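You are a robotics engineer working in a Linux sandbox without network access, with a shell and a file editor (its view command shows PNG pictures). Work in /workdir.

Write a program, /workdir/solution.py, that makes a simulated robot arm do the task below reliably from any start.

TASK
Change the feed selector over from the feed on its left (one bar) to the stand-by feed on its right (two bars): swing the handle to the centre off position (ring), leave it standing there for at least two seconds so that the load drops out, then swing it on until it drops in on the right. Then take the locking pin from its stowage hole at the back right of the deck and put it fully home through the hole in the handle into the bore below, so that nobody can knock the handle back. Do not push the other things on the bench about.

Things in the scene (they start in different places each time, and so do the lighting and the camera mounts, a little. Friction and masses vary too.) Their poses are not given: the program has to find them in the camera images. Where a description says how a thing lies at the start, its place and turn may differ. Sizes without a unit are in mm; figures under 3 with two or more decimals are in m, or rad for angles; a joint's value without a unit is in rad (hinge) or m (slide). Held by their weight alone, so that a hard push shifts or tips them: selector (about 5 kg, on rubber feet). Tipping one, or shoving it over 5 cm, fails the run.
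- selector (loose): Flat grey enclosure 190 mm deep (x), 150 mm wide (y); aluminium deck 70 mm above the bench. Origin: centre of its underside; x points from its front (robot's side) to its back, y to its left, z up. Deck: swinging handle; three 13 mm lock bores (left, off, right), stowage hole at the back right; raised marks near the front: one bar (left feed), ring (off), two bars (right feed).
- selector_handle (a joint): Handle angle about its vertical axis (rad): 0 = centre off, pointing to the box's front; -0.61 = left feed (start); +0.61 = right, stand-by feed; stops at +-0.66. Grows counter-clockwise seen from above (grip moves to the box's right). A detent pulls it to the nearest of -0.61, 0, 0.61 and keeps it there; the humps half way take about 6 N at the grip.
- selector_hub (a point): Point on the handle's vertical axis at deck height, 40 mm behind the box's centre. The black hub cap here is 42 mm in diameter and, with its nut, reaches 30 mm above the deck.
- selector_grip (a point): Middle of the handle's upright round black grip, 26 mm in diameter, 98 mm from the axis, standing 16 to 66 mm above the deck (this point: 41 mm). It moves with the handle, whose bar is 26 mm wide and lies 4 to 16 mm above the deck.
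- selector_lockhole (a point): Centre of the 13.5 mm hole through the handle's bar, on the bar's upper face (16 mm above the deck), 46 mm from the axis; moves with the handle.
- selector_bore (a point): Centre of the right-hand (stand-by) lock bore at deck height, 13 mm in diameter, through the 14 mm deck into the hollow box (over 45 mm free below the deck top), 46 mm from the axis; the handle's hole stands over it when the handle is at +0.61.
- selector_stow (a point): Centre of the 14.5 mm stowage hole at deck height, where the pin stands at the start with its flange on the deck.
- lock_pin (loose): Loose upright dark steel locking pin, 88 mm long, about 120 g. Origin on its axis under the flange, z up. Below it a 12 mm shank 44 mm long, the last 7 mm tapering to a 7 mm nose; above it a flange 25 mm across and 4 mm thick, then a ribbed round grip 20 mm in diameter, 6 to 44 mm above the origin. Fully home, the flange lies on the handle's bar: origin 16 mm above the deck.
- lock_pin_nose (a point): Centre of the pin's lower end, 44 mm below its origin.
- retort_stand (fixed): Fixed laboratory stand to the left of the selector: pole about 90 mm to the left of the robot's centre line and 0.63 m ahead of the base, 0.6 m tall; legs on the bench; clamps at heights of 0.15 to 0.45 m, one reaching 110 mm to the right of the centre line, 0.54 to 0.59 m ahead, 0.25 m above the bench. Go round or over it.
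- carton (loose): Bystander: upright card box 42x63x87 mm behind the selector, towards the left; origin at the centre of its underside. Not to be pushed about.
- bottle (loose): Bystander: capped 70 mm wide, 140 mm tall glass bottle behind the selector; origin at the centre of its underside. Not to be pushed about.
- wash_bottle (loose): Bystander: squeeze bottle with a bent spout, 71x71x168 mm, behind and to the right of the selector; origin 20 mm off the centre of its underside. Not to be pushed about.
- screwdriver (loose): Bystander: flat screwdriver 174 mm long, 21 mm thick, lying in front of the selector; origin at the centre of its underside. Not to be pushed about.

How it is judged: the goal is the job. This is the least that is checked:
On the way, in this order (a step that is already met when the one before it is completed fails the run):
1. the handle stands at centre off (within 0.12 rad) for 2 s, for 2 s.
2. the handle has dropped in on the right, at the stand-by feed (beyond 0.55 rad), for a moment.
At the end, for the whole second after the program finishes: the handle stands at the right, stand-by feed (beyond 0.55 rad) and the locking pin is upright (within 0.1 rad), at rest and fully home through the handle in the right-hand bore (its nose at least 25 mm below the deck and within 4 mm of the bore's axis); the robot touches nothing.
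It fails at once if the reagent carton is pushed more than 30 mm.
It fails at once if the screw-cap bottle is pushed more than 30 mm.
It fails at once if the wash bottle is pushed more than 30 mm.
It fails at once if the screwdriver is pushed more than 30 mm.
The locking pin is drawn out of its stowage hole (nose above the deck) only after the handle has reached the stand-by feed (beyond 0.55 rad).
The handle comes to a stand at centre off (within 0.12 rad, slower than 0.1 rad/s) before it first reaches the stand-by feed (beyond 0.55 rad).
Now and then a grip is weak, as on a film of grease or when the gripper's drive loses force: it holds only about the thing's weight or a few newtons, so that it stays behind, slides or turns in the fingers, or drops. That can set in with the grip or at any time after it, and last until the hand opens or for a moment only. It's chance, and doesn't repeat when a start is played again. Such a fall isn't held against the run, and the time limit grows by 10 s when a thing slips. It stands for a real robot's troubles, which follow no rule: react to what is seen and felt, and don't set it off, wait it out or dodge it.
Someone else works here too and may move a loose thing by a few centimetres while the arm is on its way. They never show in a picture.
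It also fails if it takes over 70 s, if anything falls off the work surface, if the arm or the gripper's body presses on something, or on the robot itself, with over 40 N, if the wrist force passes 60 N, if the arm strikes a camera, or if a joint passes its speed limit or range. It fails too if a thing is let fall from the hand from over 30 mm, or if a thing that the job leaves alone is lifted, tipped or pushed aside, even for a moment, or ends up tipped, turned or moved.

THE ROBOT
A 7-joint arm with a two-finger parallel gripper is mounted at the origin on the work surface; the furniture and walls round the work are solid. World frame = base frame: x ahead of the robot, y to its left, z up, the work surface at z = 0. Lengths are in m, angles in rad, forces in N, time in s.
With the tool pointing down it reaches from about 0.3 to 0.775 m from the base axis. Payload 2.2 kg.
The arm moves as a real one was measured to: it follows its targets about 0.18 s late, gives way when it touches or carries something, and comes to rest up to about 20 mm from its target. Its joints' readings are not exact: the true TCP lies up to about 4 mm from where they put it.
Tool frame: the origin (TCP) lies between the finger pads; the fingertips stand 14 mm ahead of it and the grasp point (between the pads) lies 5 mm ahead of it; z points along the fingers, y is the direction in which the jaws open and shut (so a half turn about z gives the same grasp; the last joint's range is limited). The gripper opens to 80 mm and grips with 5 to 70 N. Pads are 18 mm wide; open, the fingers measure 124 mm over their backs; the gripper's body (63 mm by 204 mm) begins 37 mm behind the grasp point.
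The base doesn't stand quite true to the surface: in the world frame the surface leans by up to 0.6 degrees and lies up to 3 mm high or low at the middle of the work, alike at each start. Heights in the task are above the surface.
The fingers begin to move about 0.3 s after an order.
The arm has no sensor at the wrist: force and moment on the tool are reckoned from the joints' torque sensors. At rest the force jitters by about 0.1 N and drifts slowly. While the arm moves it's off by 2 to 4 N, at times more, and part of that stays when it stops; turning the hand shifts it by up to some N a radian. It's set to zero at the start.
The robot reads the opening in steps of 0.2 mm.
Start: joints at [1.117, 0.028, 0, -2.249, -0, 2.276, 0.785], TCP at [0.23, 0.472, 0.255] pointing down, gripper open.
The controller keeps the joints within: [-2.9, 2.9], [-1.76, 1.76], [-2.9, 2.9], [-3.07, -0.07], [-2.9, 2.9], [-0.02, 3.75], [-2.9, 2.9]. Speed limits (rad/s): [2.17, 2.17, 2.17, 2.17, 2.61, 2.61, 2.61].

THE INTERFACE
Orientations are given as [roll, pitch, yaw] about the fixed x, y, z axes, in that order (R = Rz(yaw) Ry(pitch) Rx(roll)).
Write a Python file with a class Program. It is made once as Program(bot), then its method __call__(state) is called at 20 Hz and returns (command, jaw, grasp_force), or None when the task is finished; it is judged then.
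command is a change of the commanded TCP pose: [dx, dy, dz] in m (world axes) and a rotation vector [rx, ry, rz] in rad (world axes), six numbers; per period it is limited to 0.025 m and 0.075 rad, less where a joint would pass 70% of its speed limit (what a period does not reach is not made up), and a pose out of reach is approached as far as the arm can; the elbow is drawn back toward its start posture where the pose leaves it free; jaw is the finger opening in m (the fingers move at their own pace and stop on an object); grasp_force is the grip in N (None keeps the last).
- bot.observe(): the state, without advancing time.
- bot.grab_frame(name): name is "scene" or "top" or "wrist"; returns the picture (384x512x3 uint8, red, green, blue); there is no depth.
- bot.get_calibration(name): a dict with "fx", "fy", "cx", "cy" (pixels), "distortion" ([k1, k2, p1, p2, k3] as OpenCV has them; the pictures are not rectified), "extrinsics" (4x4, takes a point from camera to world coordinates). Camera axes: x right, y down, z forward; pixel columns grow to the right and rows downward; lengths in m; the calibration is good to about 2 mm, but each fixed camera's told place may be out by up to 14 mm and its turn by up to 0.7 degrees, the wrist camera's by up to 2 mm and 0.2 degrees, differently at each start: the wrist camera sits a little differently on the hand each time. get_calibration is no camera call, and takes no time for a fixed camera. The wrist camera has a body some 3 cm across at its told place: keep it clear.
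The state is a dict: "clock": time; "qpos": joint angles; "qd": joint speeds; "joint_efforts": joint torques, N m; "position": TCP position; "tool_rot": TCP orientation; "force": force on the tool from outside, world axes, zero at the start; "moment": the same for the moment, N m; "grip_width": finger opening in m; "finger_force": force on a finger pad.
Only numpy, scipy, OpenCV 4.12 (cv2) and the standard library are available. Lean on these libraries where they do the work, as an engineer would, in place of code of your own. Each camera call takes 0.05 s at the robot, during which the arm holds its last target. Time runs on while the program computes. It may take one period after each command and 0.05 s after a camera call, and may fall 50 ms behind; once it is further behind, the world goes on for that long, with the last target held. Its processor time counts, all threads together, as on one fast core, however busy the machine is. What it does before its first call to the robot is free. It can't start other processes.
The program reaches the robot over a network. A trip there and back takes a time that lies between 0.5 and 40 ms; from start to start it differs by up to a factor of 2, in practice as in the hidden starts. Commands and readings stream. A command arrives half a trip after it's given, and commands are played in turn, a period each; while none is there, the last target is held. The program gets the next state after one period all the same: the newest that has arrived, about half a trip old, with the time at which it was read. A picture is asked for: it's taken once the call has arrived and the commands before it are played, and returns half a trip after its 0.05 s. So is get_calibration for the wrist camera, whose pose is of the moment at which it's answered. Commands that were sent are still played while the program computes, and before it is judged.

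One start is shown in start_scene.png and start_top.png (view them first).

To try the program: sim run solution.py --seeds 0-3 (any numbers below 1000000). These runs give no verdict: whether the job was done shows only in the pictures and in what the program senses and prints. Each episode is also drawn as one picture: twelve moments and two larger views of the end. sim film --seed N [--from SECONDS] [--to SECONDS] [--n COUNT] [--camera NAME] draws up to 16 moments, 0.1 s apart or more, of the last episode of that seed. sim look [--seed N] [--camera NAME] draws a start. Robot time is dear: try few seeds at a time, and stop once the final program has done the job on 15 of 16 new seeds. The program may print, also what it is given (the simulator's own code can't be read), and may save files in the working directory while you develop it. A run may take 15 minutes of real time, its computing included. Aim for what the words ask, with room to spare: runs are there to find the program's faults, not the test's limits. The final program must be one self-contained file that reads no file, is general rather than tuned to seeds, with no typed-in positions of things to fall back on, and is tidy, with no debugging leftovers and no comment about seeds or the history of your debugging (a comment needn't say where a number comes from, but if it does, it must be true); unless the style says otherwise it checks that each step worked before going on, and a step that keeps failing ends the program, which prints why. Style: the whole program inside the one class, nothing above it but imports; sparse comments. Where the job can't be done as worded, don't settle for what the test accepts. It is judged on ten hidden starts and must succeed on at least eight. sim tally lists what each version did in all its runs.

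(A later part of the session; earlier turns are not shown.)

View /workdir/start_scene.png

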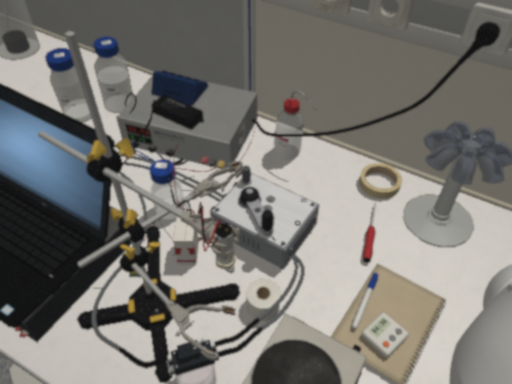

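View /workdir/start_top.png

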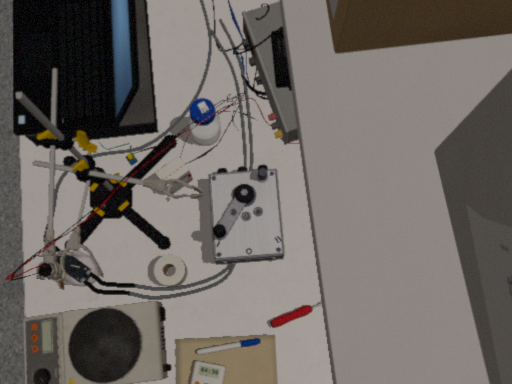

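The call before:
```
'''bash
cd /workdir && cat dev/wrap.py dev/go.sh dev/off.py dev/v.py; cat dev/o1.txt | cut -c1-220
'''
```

```text

import pickle as _pk, time as _tm
_Base=Program
class Program(_Base):
    def __init__(s,bot):
        s._log=[];s._fr=[];s._id=int(_tm.time()*10)%10**7
        super().__init__(bot)
    def snap(s):
        super().snap()
        s._fr.append(dict(t=s.state['clock'],im=s.picture,cam=s.camera,box=s.box,where=s._where(),st=s.state,held=s.held))
    def _where(s):
        g=s.steps;n=[]
        while g is not None: n.append(g.gi_code.co_name);g=g.gi_yieldfrom
        return '/'.join(n[1:])
    def look(s,*a):
        r=super().look(*a);s._fr[-1]['box']=s.box;s._fr[-1]['ok']=r
        b=s.box
        if b is not None: print('%d %.1f look'%(len(s._fr)-1,s.state['clock']),r,s.agreed,np.round(b[:3,3]*1e3,1),np.round(Rotation.from_matrix(b[:3,:3]).as_euler('xyz'),3),'w %.1f'%(s.state['grip_width']*1e3)) if VERB else 0
        return r
    def fit_pin(s,hold,grid,*a):
        r=super().fit_pin(hold,grid,*a);d=np.linalg.inv(hold)@r if r is not None else None
        if VERB: print('   pin %d'%(len(s._fr)-1),s._where(),s.agreed,None if d is None else (np.round(d[:3,3]*1e3,1),np.round(Rotation.from_matrix(d[:3,:3]).as_euler('xyz'),3)))
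        s._fr[-1]['dbg']=getattr(s,'_dbg',None)
        return r
    def handle_angle(s):
        a=super().handle_angle();print('   angle',a) if VERB else 0;return a
    def __call__(s,st):
        due=s.history[0]
        try: r=super().__call__(st)
        except Exception:
            import traceback;print(traceback.format_exc());r=None
        s._log.append(dict(st=st,goal=s.goal[0],goalr=s.goal[1].as_rotvec(),sent=np.r_[s.sent[0],s.sent[1].as_rotvec()],err=s.gap(s.reading(),due),trim=s.trim.copy(),where=s._where(),jaw=s.jaw))
        if r is None or st['clock']>69:
            _pk.dump(dict(log=s._log,fr=s._fr,calib=s.calib,he=s.hand_eye),open('/workdir/dev/runs/%d.pkl'%s._id,'wb'));print('saved',s._id)
            return None
        return r
VERB=1
cd /workdir; cat solution.py dev/wrap.py $2 > dev/try.py; sim run dev/try.py --seeds $1
import sys,pickle,glob,time,os,cv2,numpy as np;sys.path.insert(0,'.')
from solution import Program
from scipy.spatial.transform import Rotation
np.set_printoptions(precision=2,suppress=True,linewidth=200)
def runs(): return sorted(glob.glob('dev/runs/*.pkl'),key=os.path.getmtime)
class B:
    def __init__(s,f): s.d=pickle.load(open(f,'rb'));s.fr=s.d['fr'];s.k=0
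    def observe(s): return s.fr[s.k]['st']
    def get_calibration(s,n): return dict(s.d['calib'],extrinsics=s.fr[s.k]['cam'])
    def grab_frame(s,n): return s.fr[s.k]['im']
def load(f):
    b=B(f);p=Program(b);p.hand_eye=b.d['he'];return b,p
def at(b,p,k):
    b.k=k;p.state=b.observe();p.snap()
def draw(p,z=1.3,crop=None):
    im=cv2.resize(p.picture[...,::-1],None,fx=z,fy=z,interpolation=cv2.INTER_CUBIC);o,m,f,sh,pose=p._dbg
    for px,mm,ff in zip(p.project(pose,o[:,:3]),m,f): cv2.circle(im,tuple(int(v) for v in ((px+.5)*z-.5)*16),int(12*z**.5),(0,255,0) if ff and abs(mm)<1 else (0,0,255),-1,16,4)
    return im if crop is None else im[int(crop[0]*z):int(crop[1]*z),int(crop[2]*z):int(crop[3]*z)]
def sheet(I,n):
    while len(I)%n:I.append(I[0]*0)
    cv2.imwrite('m.png',np.vstack([np.hstack(I[i:i+n]) for i in range(0,len(I),n)]))
import sys,pickle,glob,numpy as np,cv2,os
np.set_printoptions(precision=1,suppress=True,linewidth=200)
f=sys.argv[1];f=max(glob.glob('dev/runs/*.pkl'),key=os.path.getmtime) if f=='last' else 'dev/runs/%s.pkl'%f
d=pickle.load(open(f,'rb'))
if sys.argv[2]=='log':
    for l in d['log'][::int(sys.argv[5])]:
        s=l['st']
        if float(sys.argv[3])<=s['clock']<=float(sys.argv[4]): print('%.2f'%s['clock'],s['position']*1e3,'e',l['err']*1e3,'tr',l['trim'][:3]*1e3,'F',s['force'],'%.1f %.0f'%(s['grip_width']*1e3,s['finger_force']),l['where'][-28:])
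else:
    ks=range(len(d['fr'])) if sys.argv[3]=='all' else eval(sys.argv[3]);I=[]
    crop=sys.argv[2]=='crop'
    for k in ks:
        if k>=len(d['fr']): break
        a=d['fr'][k]['im'][...,::-1].copy()
        if crop: a=cv2.resize(a[150:370,140:330],None,fx=2.6,fy=2.6,interpolation=cv2.INTER_CUBIC)
        cv2.putText(a,'%d %.1f %s'%(k,d['fr'][k]['t'],d['fr'][k]['where']),(2,15),0,.5,(0,255,0),1);I.append(a)
    while len(I)%4:I.append(I[0]*0)
    cv2.imwrite('m.png',np.vstack([np.hstack(I[i:i+4]) for i in range(0,len(I),4)]))
seed 20: ran (38.84 s, 1.28 s of it while the program computed)
  peaks (forces smoothed over 0.04 s; joint_speed as a share of its limit): {'wrist_N': 10.76, 'joint_speed': 0.45}
  printed:
    0 5.8 look True (187, 222) [ 517.9 -245.9   68. ] [ 0.005 -0.002 -0.067] w 79.9
       angle -0.5731807148635092
    plan (np.float64(0.051094491788854175), (0.0, 0.1), (np.float64(0.02), np.float64(0.04)))
    1 8.1 look True (140, 167) [ 514.9 -247.1   67.2] [ 0.002  0.004 -0.065] w 59.9
       angle -0.5998051765620104
    2 10.0 look True (87, 130) [ 516.2 -245.2   67.5] [ 0.001  0.001 -0.063] w 59.9
       angle -0.6034742461323075
    3 13.7 look True (73, 113) [ 517.4 -245.9   67.2] [ 0.001 -0.001 -0.064] w 42.0
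       angle 0.017622398463410432
    4 16.2 look True (70, 109) [ 517.5 -245.8   67.1] [ 0.001  0.001 -0.063] w 42.0
       angle 0.019289942187129493
    5 19.6 look True (69, 118) [ 518.5 -246.    66.9] [ 0.004  0.002 -0.07 ] w 42.0
       angle None
    6 22.8 look True (163, 202) [ 518.3 -243.8   68.3] [ 0.003 -0.001 -0.064] w 49.9
       angle 0.6268435729321009
    plan (np.float64(0.05), (0.0, 0.1), (np.float64(0.02), np.float64(0.04)))
    7 24.9 look True (131, 163) [ 518.1 -247.8   67.1] [ 0.001  0.003 -0.069] w 59.9
       angle 0.6393573396530788
    8 26.8 look True (72, 125) [ 518.9 -245.8   66.9] [ 0.006  0.001 -0.067] w 59.9
       angle None
    9 30.1 look True (157, 202) [ 518.3 -243.8   67.9] [ 0.005 -0.001 -0.065] w 49.9
       angle 0.626191958106857
    plan (np.float64(0.05), (0.0, 0.1), (np.float64(0.02), np.float64(0.04)))
    10 32.1 look True (132, 163) [ 518.1 -247.7   67.1] [ 0.001  0.003 -0.068] w 59.9
       angle 0.6400034788773272
    11 34.0 look True (70, 124) [ 518.8 -245.8   66.9] [ 0.006  0.    -0.069] w 59.9
       angle None
    12 37.3 look True (156, 202) [ 518.3 -243.8   68. ] [ 0.005 -0.001 -0.065] w 49.9
    Stopped at 37.3 s: the handle could not be changed over
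    saved 2155658
seed 21: ran (41.78 s, 0.97 s of it while the program computed)
  peaks (forces smoothed over 0.04 s; joint_speed as a share of its limit): {'wrist_N': 8.92, 'joint_speed': 0.45}
  printed:
    0 5.8 look True (191, 222) [ 531.1 -326.1   67.8] [ 0.003 -0.001 -0.283] w 79.9
       angle -0.6119004930161951
    plan (np.float64(0.05), (0.0, 0.1), (np.float64(0.02), np.float64(0.04)))
    1 7.9 look True (138, 164) [ 530.2 -326.    67.1] [-0.003  0.002 -0.282] w 59.9
       angle -0.6150478190875863
    2 9.8 look True (83, 128) [ 531.3 -324.4   67.2] [-0.004 -0.002 -0.281] w 59.9
       angle -0.6139662636178611
    3 13.6 look True (77, 111) [ 532.5 -325.7   66.9] [-0.004  0.001 -0.278] w 42.0
       angle 0.00012250176076270198
    4 16.0 look True (78, 113) [ 532.2 -325.4   66.6] [-0.002 -0.    -0.281] w 42.0
       angle 0.002091743240744345
    5 19.4 look True (74, 118) [ 533.4 -325.6   66. ] [ 0.002  0.001 -0.285] w 42.0
       angle 0.6267045682278007
    6 21.9 look True (164, 191) [ 531.8 -324.1   67.5] [ 0.005 -0.001 -0.283] w 49.9
    plan 0.712346081940653 0.2328357793434696 0.2575103025971832 [1.9 1.2] {'wash': array([ 0.64204704, -0.49326909,  0.133     ]), 'glass': array([ 0.68829717, -0.14395917,  0.13      ])}
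    7 26.6 look True (154, 193) [ 530.6 -326.9   67. ] [-0.009  0.001 -0.288] w 40.0
       pin 7  (48, 61, 13, 15) (array([ 0.1,  0. , -0.2]), array([ 0.004, -0.004, -0.   ]))
       pin 8  (52, 69, 13, 15) (array([0.2, 1.8, 0.2]), array([0.017, 0.007, 0.   ]))
       pin 9  (49, 55, 15, 15) (array([-0.2,  1.1, -0.5]), array([-0.001, -0.   ,  0.   ]))
       pin 10  (31, 46, 11, 11) (array([-0.3,  1.7, -0.6]), array([ 0.   ,  0.024, -0.   ]))
    slid 0.0006126510637306654
       pin 11  (40, 46, 11, 11) (array([-0.2, -0. , -0.5]), array([ 0.004, -0.006,  0.   ]))
    slid 0.0010932708073647657
    12 34.8 look True (166, 193) [ 529.8 -324.8   65.3] [-0.007  0.005 -0.283] w 19.1
       pin 12  (38, 46, 11, 11) (array([-0.3,  0.1, -0.2]), array([-0.   , -0.002, -0.   ]))
    miss 0.0011163530186099793 0.011575276393262085
       pin 13  (27, 46, 11, 11) (array([-0.1,  0.1, -0.2]), array([ 0.002,  0.002, -0.   ]))
    pushed [ 0.00361513 -0.02739671 -0.02862795]
    14 40.2 look True (178, 205) [ 530.3 -326.3   66.7] [-0.009  0.001 -0.284] w 34.0
       pin 14  (55, 69, 14, 15) (array([-0.3, -0.2, -1.8]), array([-0.002, -0.003,  0.   ]))
    seat [ 0.0022653  -0.02693169  0.01416807] (55, 69, 14, 15)
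    saved 2155658
seed 22: ran (70.34 s, 1.31 s of it while the program computed)
  peaks (forces smoothed over 0.04 s; joint_speed as a share of its limit): {'wrist_N': 11.05, 'joint_speed': 0.45}
  printed:
    0 5.9 look True (184, 222) [ 511.9 -291.1   66.2] [ 0.002 -0.001  0.001] w 79.9
       angle -0.6047263264422702
    plan (np.float64(0.05), (0.0, 0.1), (np.float64(0.02), np.float64(0.04)))
    1 8.0 look True (137, 167) [ 509.7 -291.9   65.9] [-0.003  0.002  0.002] w 59.9
       angle -0.6115060288337496
    2 9.8 look True (89, 130) [ 510.4 -290.2   66. ] [-0.003 -0.005  0.005] w 59.9
       angle -0.6098548159587158
    3 13.4 look True (76, 109) [ 511.6 -290.8   65.5] [-0.001  0.001  0.006] w 42.0
       angle -0.00020212256173340304
    4 15.9 look True (74, 109) [ 511.5 -290.7   65.4] [-0.001  0.001  0.003] w 42.0
       angle 0.0014442897667620003
    5 19.3 look True (76, 118) [ 512.5 -290.8   65. ] [ 0.001  0.002 -0.003] w 42.0
       angle 0.6168307366943631
    6 21.7 look True (151, 192) [ 512.7 -289.6   66.4] [ 0.002 -0.001 -0.   ] w 49.9
    plan 0.5841219977048545 0.4066554229118718 0.03146657479298255 [-1.5 -2. ] {'wash': array([ 0.56844563, -0.46307709,  0.133     ]), 'glass': array([ 0.74861987, -0.19864346,  0.13      ])}
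    7 25.8 look True (129, 172) [ 511.8 -292.1   66. ] [-0.003  0.008 -0.004] w 40.0
       pin 7  (62, 69, 15, 15) (array([-0.1,  0.1, -0.4]), array([ 0.012, -0.   , -0.   ]))
       pin 8  (69, 69, 15, 15) (array([ 1. ,  2.4, -0.5]), array([ 0.009, -0.002,  0.   ]))
       pin 9  (50, 54, 15, 15) (array([0.2, 1.2, 0. ]), array([ 0.005, -0.   ,  0.   ]))
       pin 10  (25, 44, 11, 11) (array([ 0.1,  0.2, -0.3]), array([ 0.001, -0.001,  0.   ]))
    slid 0.00033174125254534226
       pin 11  (29, 44, 11, 11) (array([ 0. , -0. ,  0.1]), array([-0.   , -0.003, -0.   ]))
    slid 0.000250097138423222
    12 33.9 look True (106, 142) [ 512.  -291.9   65.2] [-0.001 -0.    -0.002] w 19.1
       pin 12  (34, 46, 11, 11) (array([-0. ,  0. ,  0.2]), array([-0.002, -0.012, -0.   ]))
    miss 0.0014817563002164002 0.011072111276676344
       pin 13  (26, 46, 11, 11) (array([-0.1, -0. , -0.1]), array([-0.   ,  0.004,  0.   ]))
    pushed [ 0.00322095 -0.0254114  -0.02909435]
    14 39.3 look True (146, 185) [ 511.7 -292.6   65.6] [-0.005  0.003 -0.003] w 34.0
       pin 14  (53, 69, 15, 15) (array([-0.4, -1. ,  4.6]), array([-0.013,  0.012, -0.   ]))
    seat [ 0.00173863 -0.0277585   0.02060726] (53, 69, 15, 15)
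       pin 15  (47, 69, 15, 15) (array([-0.1,  0.8, -0.3]), array([-0.002,  0.   , -0.   ]))
       pin 16  (39, 54, 12, 15) (array([ 1.2,  0.1, -0.5]), array([ 0.01 ,  0.012, -0.   ]))
       pin 17  (23, 44, 10, 11) (array([-0.1, -1.2, -0.6]), array([ 0.   ,  0.004, -0.   ]))
    pushed [ 0.00308388 -0.02631498 -0.02488303]
    18 46.6 look True (146, 182) [ 511.9 -292.7   65.6] [-0.006  0.002 -0.003] w 34.0
       pin 18  (51, 69, 15, 15) (array([-0.2, -0.8,  2.9]), array([-0.009,  0.008, -0.   ]))
    seat [ 0.00199988 -0.02751034  0.01892991] (51, 69, 15, 15)
       pin 19  (48, 69, 15, 15) (array([-0.3,  0.9, -0.3]), array([ 0.   ,  0.005, -0.   ]))
       pin 20  (44, 55, 15, 15) (array([ 2.1,  0.3, -0.5]), array([ 0.005,  0.006, -0.   ]))
       pin 21  (26, 46, 12, 12) (array([-0.2, -1.4, -0.9]), array([ 0.   ,  0.006, -0.   ]))
    pushed [ 0.00351184 -0.02521684 -0.02670225]
    22 53.9 look True (148, 184) [ 512.  -292.7   65.6] [-0.006  0.003 -0.003] w 34.0
       pin 22  (53, 69, 15, 15) (array([-0.5, -1.2,  4.7]), array([-0.014,  0.008, -0.   ]))
    seat [ 0.00171506 -0.02803376  0.02071144] (53, 69, 15, 15)
       pin 23  (47, 69, 15, 15) (array([ 0.2,  0.6, -0.3]), array([-0.001, -0.   , -0.   ]))
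       pin 24  (33, 55, 11, 15) (array([ 0.6,  0.1, -0.4]), array([ 0.009,  0.011, -0.   ]))
       pin 25  (22, 44, 10, 11) (array([-0.2,  0.5,  0. ]), array([-0.   ,  0.005,  0.   ]))
    pushed [ 0.0028643  -0.02636174 -0.02469095]
    26 62.0 look True (117, 155) [ 512.2 -292.2   65.9] [-0.006  0.005 -0.005] w 34.0
       pin 26  (19, 69, 5, 15) None
    27 63.4 look True (150, 184) [ 512.  -292.7   65.6] [-0.005  0.002 -0.003] w 34.0
       pin 27  (49, 69, 15, 15) (array([-0.2, -0.6,  2.6]), array([-0.006,  0.002,  0.   ]))
    seat [ 0.00210774 -0.02725732  0.01860138] (49, 69, 15, 15)
       pin 28  (52, 69, 15, 15) (array([0.1, 0.9, 0.1]), array([-0.008,  0.011,  0.   ]))
       pin 29  (44, 54, 14, 15) (array([ 1.2,  0.5, -0.5]), array([ 0.009,  0.012, -0.   ]))
       pin 30  (23, 44, 10, 11) (array([-0.1, -0.2, -0.5]), array([ 0.   ,  0.004, -0.   ]))
    pushed [ 0.00337783 -0.02538858 -0.02652705]
    saved 2155657
seed 23: ran (44.03 s, 1.12 s of it while the program computed)
  peaks (forces smoothed over 0.04 s; joint_speed as a share of its limit): {'wrist_N': 8.4, 'joint_speed': 0.45}
  printed:
    0 5.8 look True (197, 220) [ 511.5 -187.3   69.8] [-0.001 -0.001 -0.273] w 79.9
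       angle -0.623939953805553
    plan (np.float64(0.17435184611711765), (-0.2, 0.3), (np.float64(0.02), np.float64(0.04)))
    1 8.3 look True (160, 186) [ 508.8 -183.5   68.8] [ 0.008 -0.002 -0.266] w 59.9
       angle -0.6248173985201022
    2 10.2 look True (104, 141) [ 509.2 -182.8   68.6] [ 0.011 -0.002 -0.268] w 59.9
       angle -0.6265060981477284
    3 13.9 look True (85, 121) [ 510.5 -185.1   68.9] [ 0.004 -0.002 -0.268] w 42.0
       angle -0.012854824442458527
    4 16.4 look True (87, 121) [ 510.2 -185.    68.8] [ 0.004 -0.    -0.268] w 42.0
       angle -0.01260156217448075
    5 19.8 look True (75, 118) [ 511.4 -186.5   68.8] [ 0.002 -0.001 -0.273] w 42.0
       angle 0.6096973923896362
    6 22.3 look True (172, 204) [ 511.6 -185.8   69.5] [ 0.001 -0.001 -0.271] w 49.9
    plan 0.3741709031207855 0.0 0.0001709031207851304 [2.  0.7] {'wash': array([ 0.63634327, -0.45687328,  0.133     ]), 'glass': array([ 0.72841349, -0.16239191,  0.13      ])}
    7 27.0 look True (154, 193) [ 510.4 -189.1   68.4] [-0.008 -0.001 -0.274] w 40.0
       pin 7  (51, 62, 15, 15) (array([-0.2,  0.2, -0.3]), array([-0.016, -0.004,  0.   ]))
       pin 8  (68, 69, 15, 15) (array([ 0.2,  2.4, -1. ]), array([-0.022, -0.014, -0.   ]))
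       pin 9  (48, 55, 12, 15) (array([-0.4,  1.2, -0.3]), array([-0.001, -0.002,  0.   ]))
       pin 10  (17, 45, 10, 10) (array([-0.1,  1.4, -0.3]), array([ 0.001,  0.006, -0.   ]))
    slid 0.0002598453579525789
       pin 11  (34, 44, 10, 10) (array([-0.1,  0.3, -0.2]), array([-0.001,  0.007,  0.   ]))
    slid 0.000488460476893493
    12 36.1 look True (161, 188) [ 508.7 -187.7   68.5] [-0.006  0.002 -0.272] w 19.1
       pin 12  (33, 45, 11, 11) (array([0. , 0. , 0.1]), array([-0.   , -0.002, -0.   ]))
    miss 0.0020770704427388463 0.00932360196405986
    13 37.5 look True (149, 181) [ 509.8 -188.4   69.5] [-0.008 -0.001 -0.273] w 19.1
       pin 13  (30, 44, 10, 10) (array([-0. , -0. ,  0.1]), array([-0.002, -0.001, -0.   ]))
    miss 0.0011119589862707941 0.0016898596387825704
       pin 14  (19, 45, 11, 11) (array([ 0. ,  0.1, -0.1]), array([-0.,  0., -0.]))
    pushed [ 0.00098671 -0.02497229 -0.02875296]
    15 42.4 look True (165, 196) [ 508.7 -188.6   68.4] [-0.008  0.001 -0.273] w 34.0
       pin 15  (62, 69, 15, 15) (array([ 0. ,  0.1, -2.7]), array([-0.01, -0.  , -0.  ]))
    seat [ 0.00233914 -0.0264598   0.01325449] (62, 69, 15, 15)
    saved 2155658
seed 24: ran (40.68 s, 1.07 s of it while the program computed)
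  peaks (forces smoothed over 0.04 s; joint_speed as a share of its limit): {'wrist_N': 9.41, 'joint_speed': 0.45}
  printed:
    0 5.9 look True (193, 222) [ 580.2 -247.    67.5] [ 0.002 -0.002 -0.073] w 79.9
       angle -0.6149538155710533
    plan (np.float64(0.347479759712819), (0.0, 0.2), (np.float64(0.04), np.float64(0.0)))
    1 8.2 look True (132, 160) [ 577.4 -244.8   66.5] [ 0.002  0.    -0.072] w 59.9
       angle -0.6177888650267481
    2 10.3 look True (104, 148) [ 577.8 -242.8   66.6] [ 0.002 -0.002 -0.072] w 59.9
       angle -0.6187321631389886
    3 14.1 look True (77, 113) [ 578.7 -244.2   66.4] [ 0.002  0.    -0.07 ] w 42.0
       angle -0.0030976820292138323
    4 16.6 look True (79, 113) [ 578.8 -244.2   66.3] [ 0.002 -0.002 -0.071] w 42.0
       angle -0.0030459310897143804
    5 20.0 look True (76, 118) [ 579.5 -244.7   65.7] [ 0.004  0.001 -0.074] w 42.0
       angle 0.615549708109355
    6 22.2 look True (176, 204) [ 581.  -244.8   67.9] [ 0.001 -0.001 -0.073] w 49.9
    plan 0.37804259478865765 0.14607041659875655 0.0 [-0.1  0.7] {'wash': array([ 0.6295087 , -0.44810046,  0.133     ]), 'glass': array([ 0.78564619, -0.1419883 ,  0.13      ])}
    7 24.7 look True (140, 185) [ 578.5 -246.    66.4] [-0.004  0.003 -0.078] w 40.0
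       pin 7  (64, 69, 15, 15) (array([ 0.1,  0.2, -0.3]), array([-0.001,  0.005,  0.   ]))
       pin 8  (67, 69, 15, 15) (array([ 0. ,  2. , -0.7]), array([-0.002,  0.018,  0.   ]))
       pin 9  (51, 55, 15, 15) (array([ 0.1,  1.2, -0.1]), array([-0.007, -0.   , -0.   ]))
       pin 10  (30, 46, 12, 12) (array([-0.1,  1.8, -0.4]), array([-0.003,  0.016,  0.   ]))
    slid 0.00039157447545813684
       pin 11  (30, 46, 12, 12) (array([0. , 0.2, 0.1]), array([-0.004, -0.01 , -0.   ]))
    slid 0.00026273067702671515
    12 32.7 look True (149, 176) [ 575.4 -246.2   65.4] [-0.007  0.001 -0.077] w 19.1
       pin 12  (42, 48, 14, 14) (array([-0. ,  0.1, -0.1]), array([-0.002,  0.003,  0.   ]))
    miss 0.00239732255976786 0.01106789877208135
    13 34.0 look True (141, 168) [ 576.2 -245.1   66.1] [-0.007  0.002 -0.076] w 19.1
       pin 13  (41, 48, 14, 14) (array([0. , 0. , 0.1]), array([-0.   , -0.004, -0.   ]))
    miss 0.001415592721471461 0.002867475175670403
       pin 14  (28, 47, 13, 13) (array([-0., -0.,  0.]), array([-0.001,  0.002,  0.   ]))
    pushed [ 0.001935   -0.02616223 -0.02927997]
    15 39.1 look True (176, 200) [ 575.4 -246.5   66.5] [-0.009  0.003 -0.078] w 34.0
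       pin 15  (66, 69, 15, 15) (array([-0.3, -0.1, -1.9]), array([-0.009,  0.01 ,  0.   ]))
    seat [ 0.00185365 -0.0267294   0.01414828] (66, 69, 15, 15)
    saved 2155974
seed 25: ran (44.09 s, 1.11 s of it while the program computed)
  peaks (forces smoothed over 0.04 s; joint_speed as a share of its limit): {'wrist_N': 13.16, 'joint_speed': 0.45}
  printed:
    0 5.8 look True (189, 222) [ 501.5 -310.9   66.4] [ 0.003  0.002 -0.143] w 79.9
       angle -0.6189893828028841
    plan (np.float64(0.05), (0.0, 0.1), (np.float64(0.02), np.float64(0.04)))
    1 8.1 look True (134, 165) [ 499.5 -312.1   66.5] [-0.001  0.003 -0.141] w 59.9
       angle -0.6244316439924452
    2 10.0 look True (79, 129) [ 500.3 -310.4   66.6] [ 0.002 -0.    -0.139] w 59.9
       angle -0.6330376484358237
    3 13.8 look True (75, 109) [ 500.9 -311.    65.7] [ 0.001  0.002 -0.138] w 42.0
       angle -0.00527341493119463
    4 16.3 look True (72, 109) [ 501.2 -311.3   66.2] [ 0.001  0.001 -0.142] w 42.0
       angle -0.004295523439457796
    5 19.7 look True (70, 118) [ 502.4 -311.2   66.4] [ 0.003  0.001 -0.147] w 42.0
       angle 0.6282822587090076
    6 22.2 look True (165, 191) [ 502.  -309.6   66.2] [ 0.005  0.001 -0.141] w 49.9
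    plan 0.500896176228852 0.05323873615682951 0.19665744007202235 [2.1 1.3] {'wash': array([ 0.63492092, -0.472317  ,  0.133     ]), 'glass': array([ 0.73171408, -0.20627039,  0.13      ])}
    7 27.1 look True (160, 194) [ 499.7 -316.5   66.7] [-0.01   0.006 -0.147] w 40.0
       pin 7  (57, 63, 15, 15) (array([-0.1,  0.3, -0.5]), array([-0.013, -0.01 ,  0.   ]))
       pin 8  (62, 69, 14, 15) (array([ 0.9,  2.1, -0.7]), array([-0.014, -0.011, -0.   ]))
       pin 9  (52, 54, 15, 15) (array([-0. ,  1.4, -0.2]), array([-0.001, -0.001, -0.   ]))
       pin 10  (31, 46, 12, 12) (array([-0.2,  3.3, -0.6]), array([ 0.001,  0.019, -0.   ]))
    slid 0.0006034082165692345
       pin 11  (36, 45, 11, 11) (array([-0.1, -0.1, -0.1]), array([-0.008, -0.005, -0.   ]))
    slid 0.0007008761772135108
    12 35.3 look True (168, 195) [ 498.  -313.4   65.2] [-0.004  0.01  -0.142] w 19.1
       pin 12  (35, 45, 11, 11) (array([0. , 0.2, 0.1]), array([-0.006, -0.   , -0.   ]))
    miss 0.00269899310279906 0.01178420995094151
    13 36.7 look True (165, 189) [ 498.8 -314.7   66.7] [-0.008  0.007 -0.145] w 19.1
       pin 13  (30, 46, 12, 12) (array([-0. ,  0.1,  0.1]), array([-0.001, -0.002, -0.   ]))
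    miss 0.0016876579793417038 0.001124721552969138
    14 37.4 look True (164, 191) [ 499.2 -315.2   67.4] [-0.007  0.007 -0.145] w 19.1
       pin 14  (34, 46, 12, 12) (array([-0. ,  0.1, -0.3]), array([-0.003,  0.001,  0.   ]))
    miss 0.0013090184117571875 0.003079764918733921
       pin 15  (23, 44, 11, 11) (array([-0.1, -0.2,  0.2]), array([ 0., -0.,  0.]))
    pushed [ 0.00208007 -0.02536041 -0.03038699]
    16 42.5 look True (178, 205) [ 498.4 -314.9   66.3] [-0.005  0.006 -0.145] w 34.0
       pin 16  (63, 69, 13, 15) (array([-0.3,  0.3, -2.9]), array([-0.008,  0.003, -0.   ]))
    seat [ 0.00219157 -0.02660012  0.01312254] (63, 69, 13, 15)
    saved 2156021
seed 26: ran (40.18 s, 0.97 s of it while the program computed)
  peaks (forces smoothed over 0.04 s; joint_speed as a share of its limit): {'wrist_N': 9.03, 'joint_speed': 0.45}
  printed:
    0 5.8 look True (189, 222) [ 533.7 -316.5   66.9] [ 0.005 -0.002  0.028] w 79.9
       angle -0.6073300411358
    plan (np.float64(0.05), (0.0, 0.1), (np.float64(0.02), np.float64(0.04)))
    1 7.9 look True (137, 164) [ 532.3 -318.    66.7] [-0.     0.003  0.028] w 59.9
       angle -0.6056244002203518
    2 9.8 look True (96, 132) [ 533.1 -316.6   66.7] [-0.002 -0.003  0.028] w 59.9
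       angle -0.6009825719400254
    3 13.4 look True (74, 109) [ 534.5 -317.2   66.4] [0.001 0.    0.028] w 42.0
       angle 0.004899974086217844
    4 15.9 look True (76, 109) [ 534.5 -317.3   66.4] [0.001 0.001 0.027] w 42.0
       angle 0.0050935864465264345
    5 19.3 look True (72, 117) [ 535.6 -317.    66. ] [0.002 0.004 0.022] w 42.0
       angle 0.6210285124942831
    6 21.8 look True (167, 196) [ 534.7 -314.3   66.9] [ 0.008 -0.004  0.028] w 49.9
    plan 0.5819386245693836 0.40761389662042163 0.05332472794896185 [-1.5 -1.9] {'wash': array([ 0.62080307, -0.48197391,  0.133     ]), 'glass': array([ 0.74623828, -0.21794977,  0.13      ])}
    7 24.8 look True (127, 167) [ 536.5 -317.6   67.6] [-0.002  0.004  0.019] w 40.0
       pin 7  (59, 69, 15, 15) (array([ 0. ,  0.3, -0.3]), array([ 0.01, -0.  , -0.  ]))
       pin 8  (69, 69, 15, 15) (array([ 0.7,  2.3, -0.8]), array([ 0.014, -0.002,  0.   ]))
       pin 9  (50, 54, 15, 15) (array([ 0.2,  0.7, -0.1]), array([ 0.005, -0.002, -0.   ]))
       pin 10  (32, 44, 11, 11) (array([ 0. ,  0.4, -0.3]), array([-0.003,  0.002,  0.   ]))
    slid 0.0002783721251700677
       pin 11  (29, 44, 11, 11) (array([-0.1, -0. , -0. ]), array([-0.   , -0.001, -0.   ]))
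    slid 0.00031747058513431625
    12 33.0 look True (91, 131) [ 536.8 -318.    66.6] [-0.004  0.001  0.024] w 19.1
       pin 12  (34, 44, 11, 11) (array([-0.1,  0.1, -0. ]), array([-0.001, -0.006, -0.   ]))
    miss 0.0014339122990997624 0.011163931230205482
       pin 13  (25, 44, 11, 11) (array([-0.1, -0.1, -0.1]), array([-0.   ,  0.003,  0.   ]))
    pushed [ 0.00309012 -0.02493421 -0.02917582]
    14 38.6 look True (128, 173) [ 537.  -319.2   67.5] [-0.006  0.     0.021] w 34.0
       pin 14  (58, 69, 15, 15) (array([ 0.6,  1. , -2.3]), array([ 0.005, -0.002,  0.   ]))
    seat [ 0.00304553 -0.02542706  0.01371131] (58, 69, 15, 15)
    saved 2156060
seed 27: ran (55.18 s, 1.35 s of it while the program computed)
  peaks (forces smoothed over 0.04 s; joint_speed as a share of its limit): {'wrist_N': 9.95, 'joint_speed': 0.45}
  printed:
    0 5.9 look True (169, 209) [ 475.2 -290.4   66.1] [ 0.003 -0.001 -0.167] w 79.9
       angle -0.6085626242758103
    plan (np.float64(0.05), (0.0, 0.1), (np.float64(0.02), np.float64(0.04)))
    1 8.0 look True (140, 165) [ 473.5 -291.5   66. ] [-0.002  0.002 -0.163] w 59.9
       angle -0.6164816948156222
    2 9.9 look True (90, 129) [ 474.3 -289.6   65.8] [-0.003 -0.004 -0.161] w 59.9
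       angle -0.6178318377846564
    3 13.4 look True (74, 112) [ 475.5 -290.5   65.6] [-0.003 -0.    -0.162] w 42.0
       angle 0.012190646228800447
    4 15.9 look True (76, 109) [ 475.4 -290.3   65.4] [-0.003 -0.    -0.163] w 42.0
       angle 0.011977905525491083
    5 19.6 look True (78, 117) [ 476.4 -290.6   65.4] [-0.005  0.009 -0.171] w 42.0
       angle 0.6362408989600393
    6 22.3 look True (162, 196) [ 475.2 -289.6   66. ] [ 0.003  0.001 -0.165] w 49.9
    plan 0.3625980984700747 0.0 0.011598098470074503 [2.1 0.9] {'wash': array([ 0.62123357, -0.46105638,  0.133     ]), 'glass': array([ 0.77662524, -0.17648205,  0.13      ])}
    7 27.2 look True (156, 192) [ 475.4 -291.    66. ] [-0.007  0.002 -0.168] w 40.0
       pin 7  (50, 60, 15, 15) (array([ 0.1,  0.1, -0.2]), array([-0.003,  0.002,  0.   ]))
       pin 8  (67, 69, 15, 15) (array([ 0.1,  2.1, -1.1]), array([-0.019, -0.017,  0.   ]))
       pin 9  (52, 54, 15, 15) (array([-0.1,  1.1, -0.2]), array([ 0., -0.,  0.]))
       pin 10  (17, 47, 3, 13) None
       pin 10  (51, 66, 15, 15) (array([  0.1,   0.6, -23.4]), array([ 0.003,  0.043, -0.   ]))
    slid 0.023352000567990902
    The pin did not come up as it should; taking it again.
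    11 36.2 look True (144, 195) [ 474.8 -291.7   65.4] [-0.005  0.004 -0.166] w 34.0
       pin 11  (19, 69, 1, 15) None
    seat None (19, 69, 1, 15)
    12 38.4 look True (154, 193) [ 475.2 -291.1   65.4] [-0.007  0.002 -0.168] w 34.0
       pin 12  (49, 54, 13, 15) (array([-0.6,  0.7, -0.2]), array([0.003, 0.006, 0.   ]))
       pin 13  (64, 69, 14, 15) (array([ 0.3,  1.9, -1. ]), array([-0.016, -0.014,  0.   ]))
       pin 14  (51, 55, 15, 15) (array([ 0.1,  1.2, -0.2]), array([ 0.003, -0.002,  0.   ]))
       pin 15  (21, 47, 11, 12) (array([-0.3,  1.1, -0.1]), array([ 0.   ,  0.007, -0.   ]))
    slid 7.55578318080985e-05
       pin 16  (37, 47, 12, 12) (array([-0.2,  0.1, -0.4]), array([-0.   ,  0.005,  0.   ]))
    slid 0.0004284694183948473
    17 47.2 look True (158, 191) [ 474.5 -290.4   65.3] [-0.004  0.005 -0.164] w 19.1
       pin 17  (39, 47, 12, 12) (array([-0.1,  0.1, -0. ]), array([-0.001,  0.   ,  0.   ]))
    miss 0.0017095458985342238 0.009821404825837071
    18 48.5 look True (151, 187) [ 474.9 -291.4   65.5] [-0.007  0.004 -0.165] w 19.1
       pin 18  (39, 47, 12, 12) (array([-0. ,  0.1,  0.1]), array([-0.001, -0.001, -0.   ]))
    miss 0.001340243021290073 0.004000896284223204
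       pin 19  (25, 46, 11, 11) (array([ 0., -0.,  0.]), array([-0.001,  0.   ,  0.   ]))
    pushed [ 0.00200227 -0.02513408 -0.03005357]
    20 53.6 look True (166, 196) [ 474.6 -291.6   65. ] [-0.006  0.002 -0.165] w 34.0
       pin 20  (66, 69, 15, 15) (array([-1. ,  0.3, -3.2]), array([-0.009,  0.   , -0.   ]))
    seat [ 0.00165177 -0.02670978  0.01284732] (66, 69, 15, 15)
    saved 2156344
seed 20 drawn, picture: /workdir/pics/film_17_20.png
seed 21 drawn, picture: /workdir/pics/film_17_21.png
seed 22 drawn, picture: /workdir/pics/film_17_22.png
seed 23 drawn, picture: /workdir/pics/film_17_23.png
seed 24 drawn, picture: /workdir/pics/film_17_24.png
seed 25 drawn, picture: /workdir/pics/film_17_25.png
seed 26 drawn, picture: /workdir/pics/film_17_26.png
seed 27 drawn, picture: /workdir/pics/film_17_27.png
8 run
```

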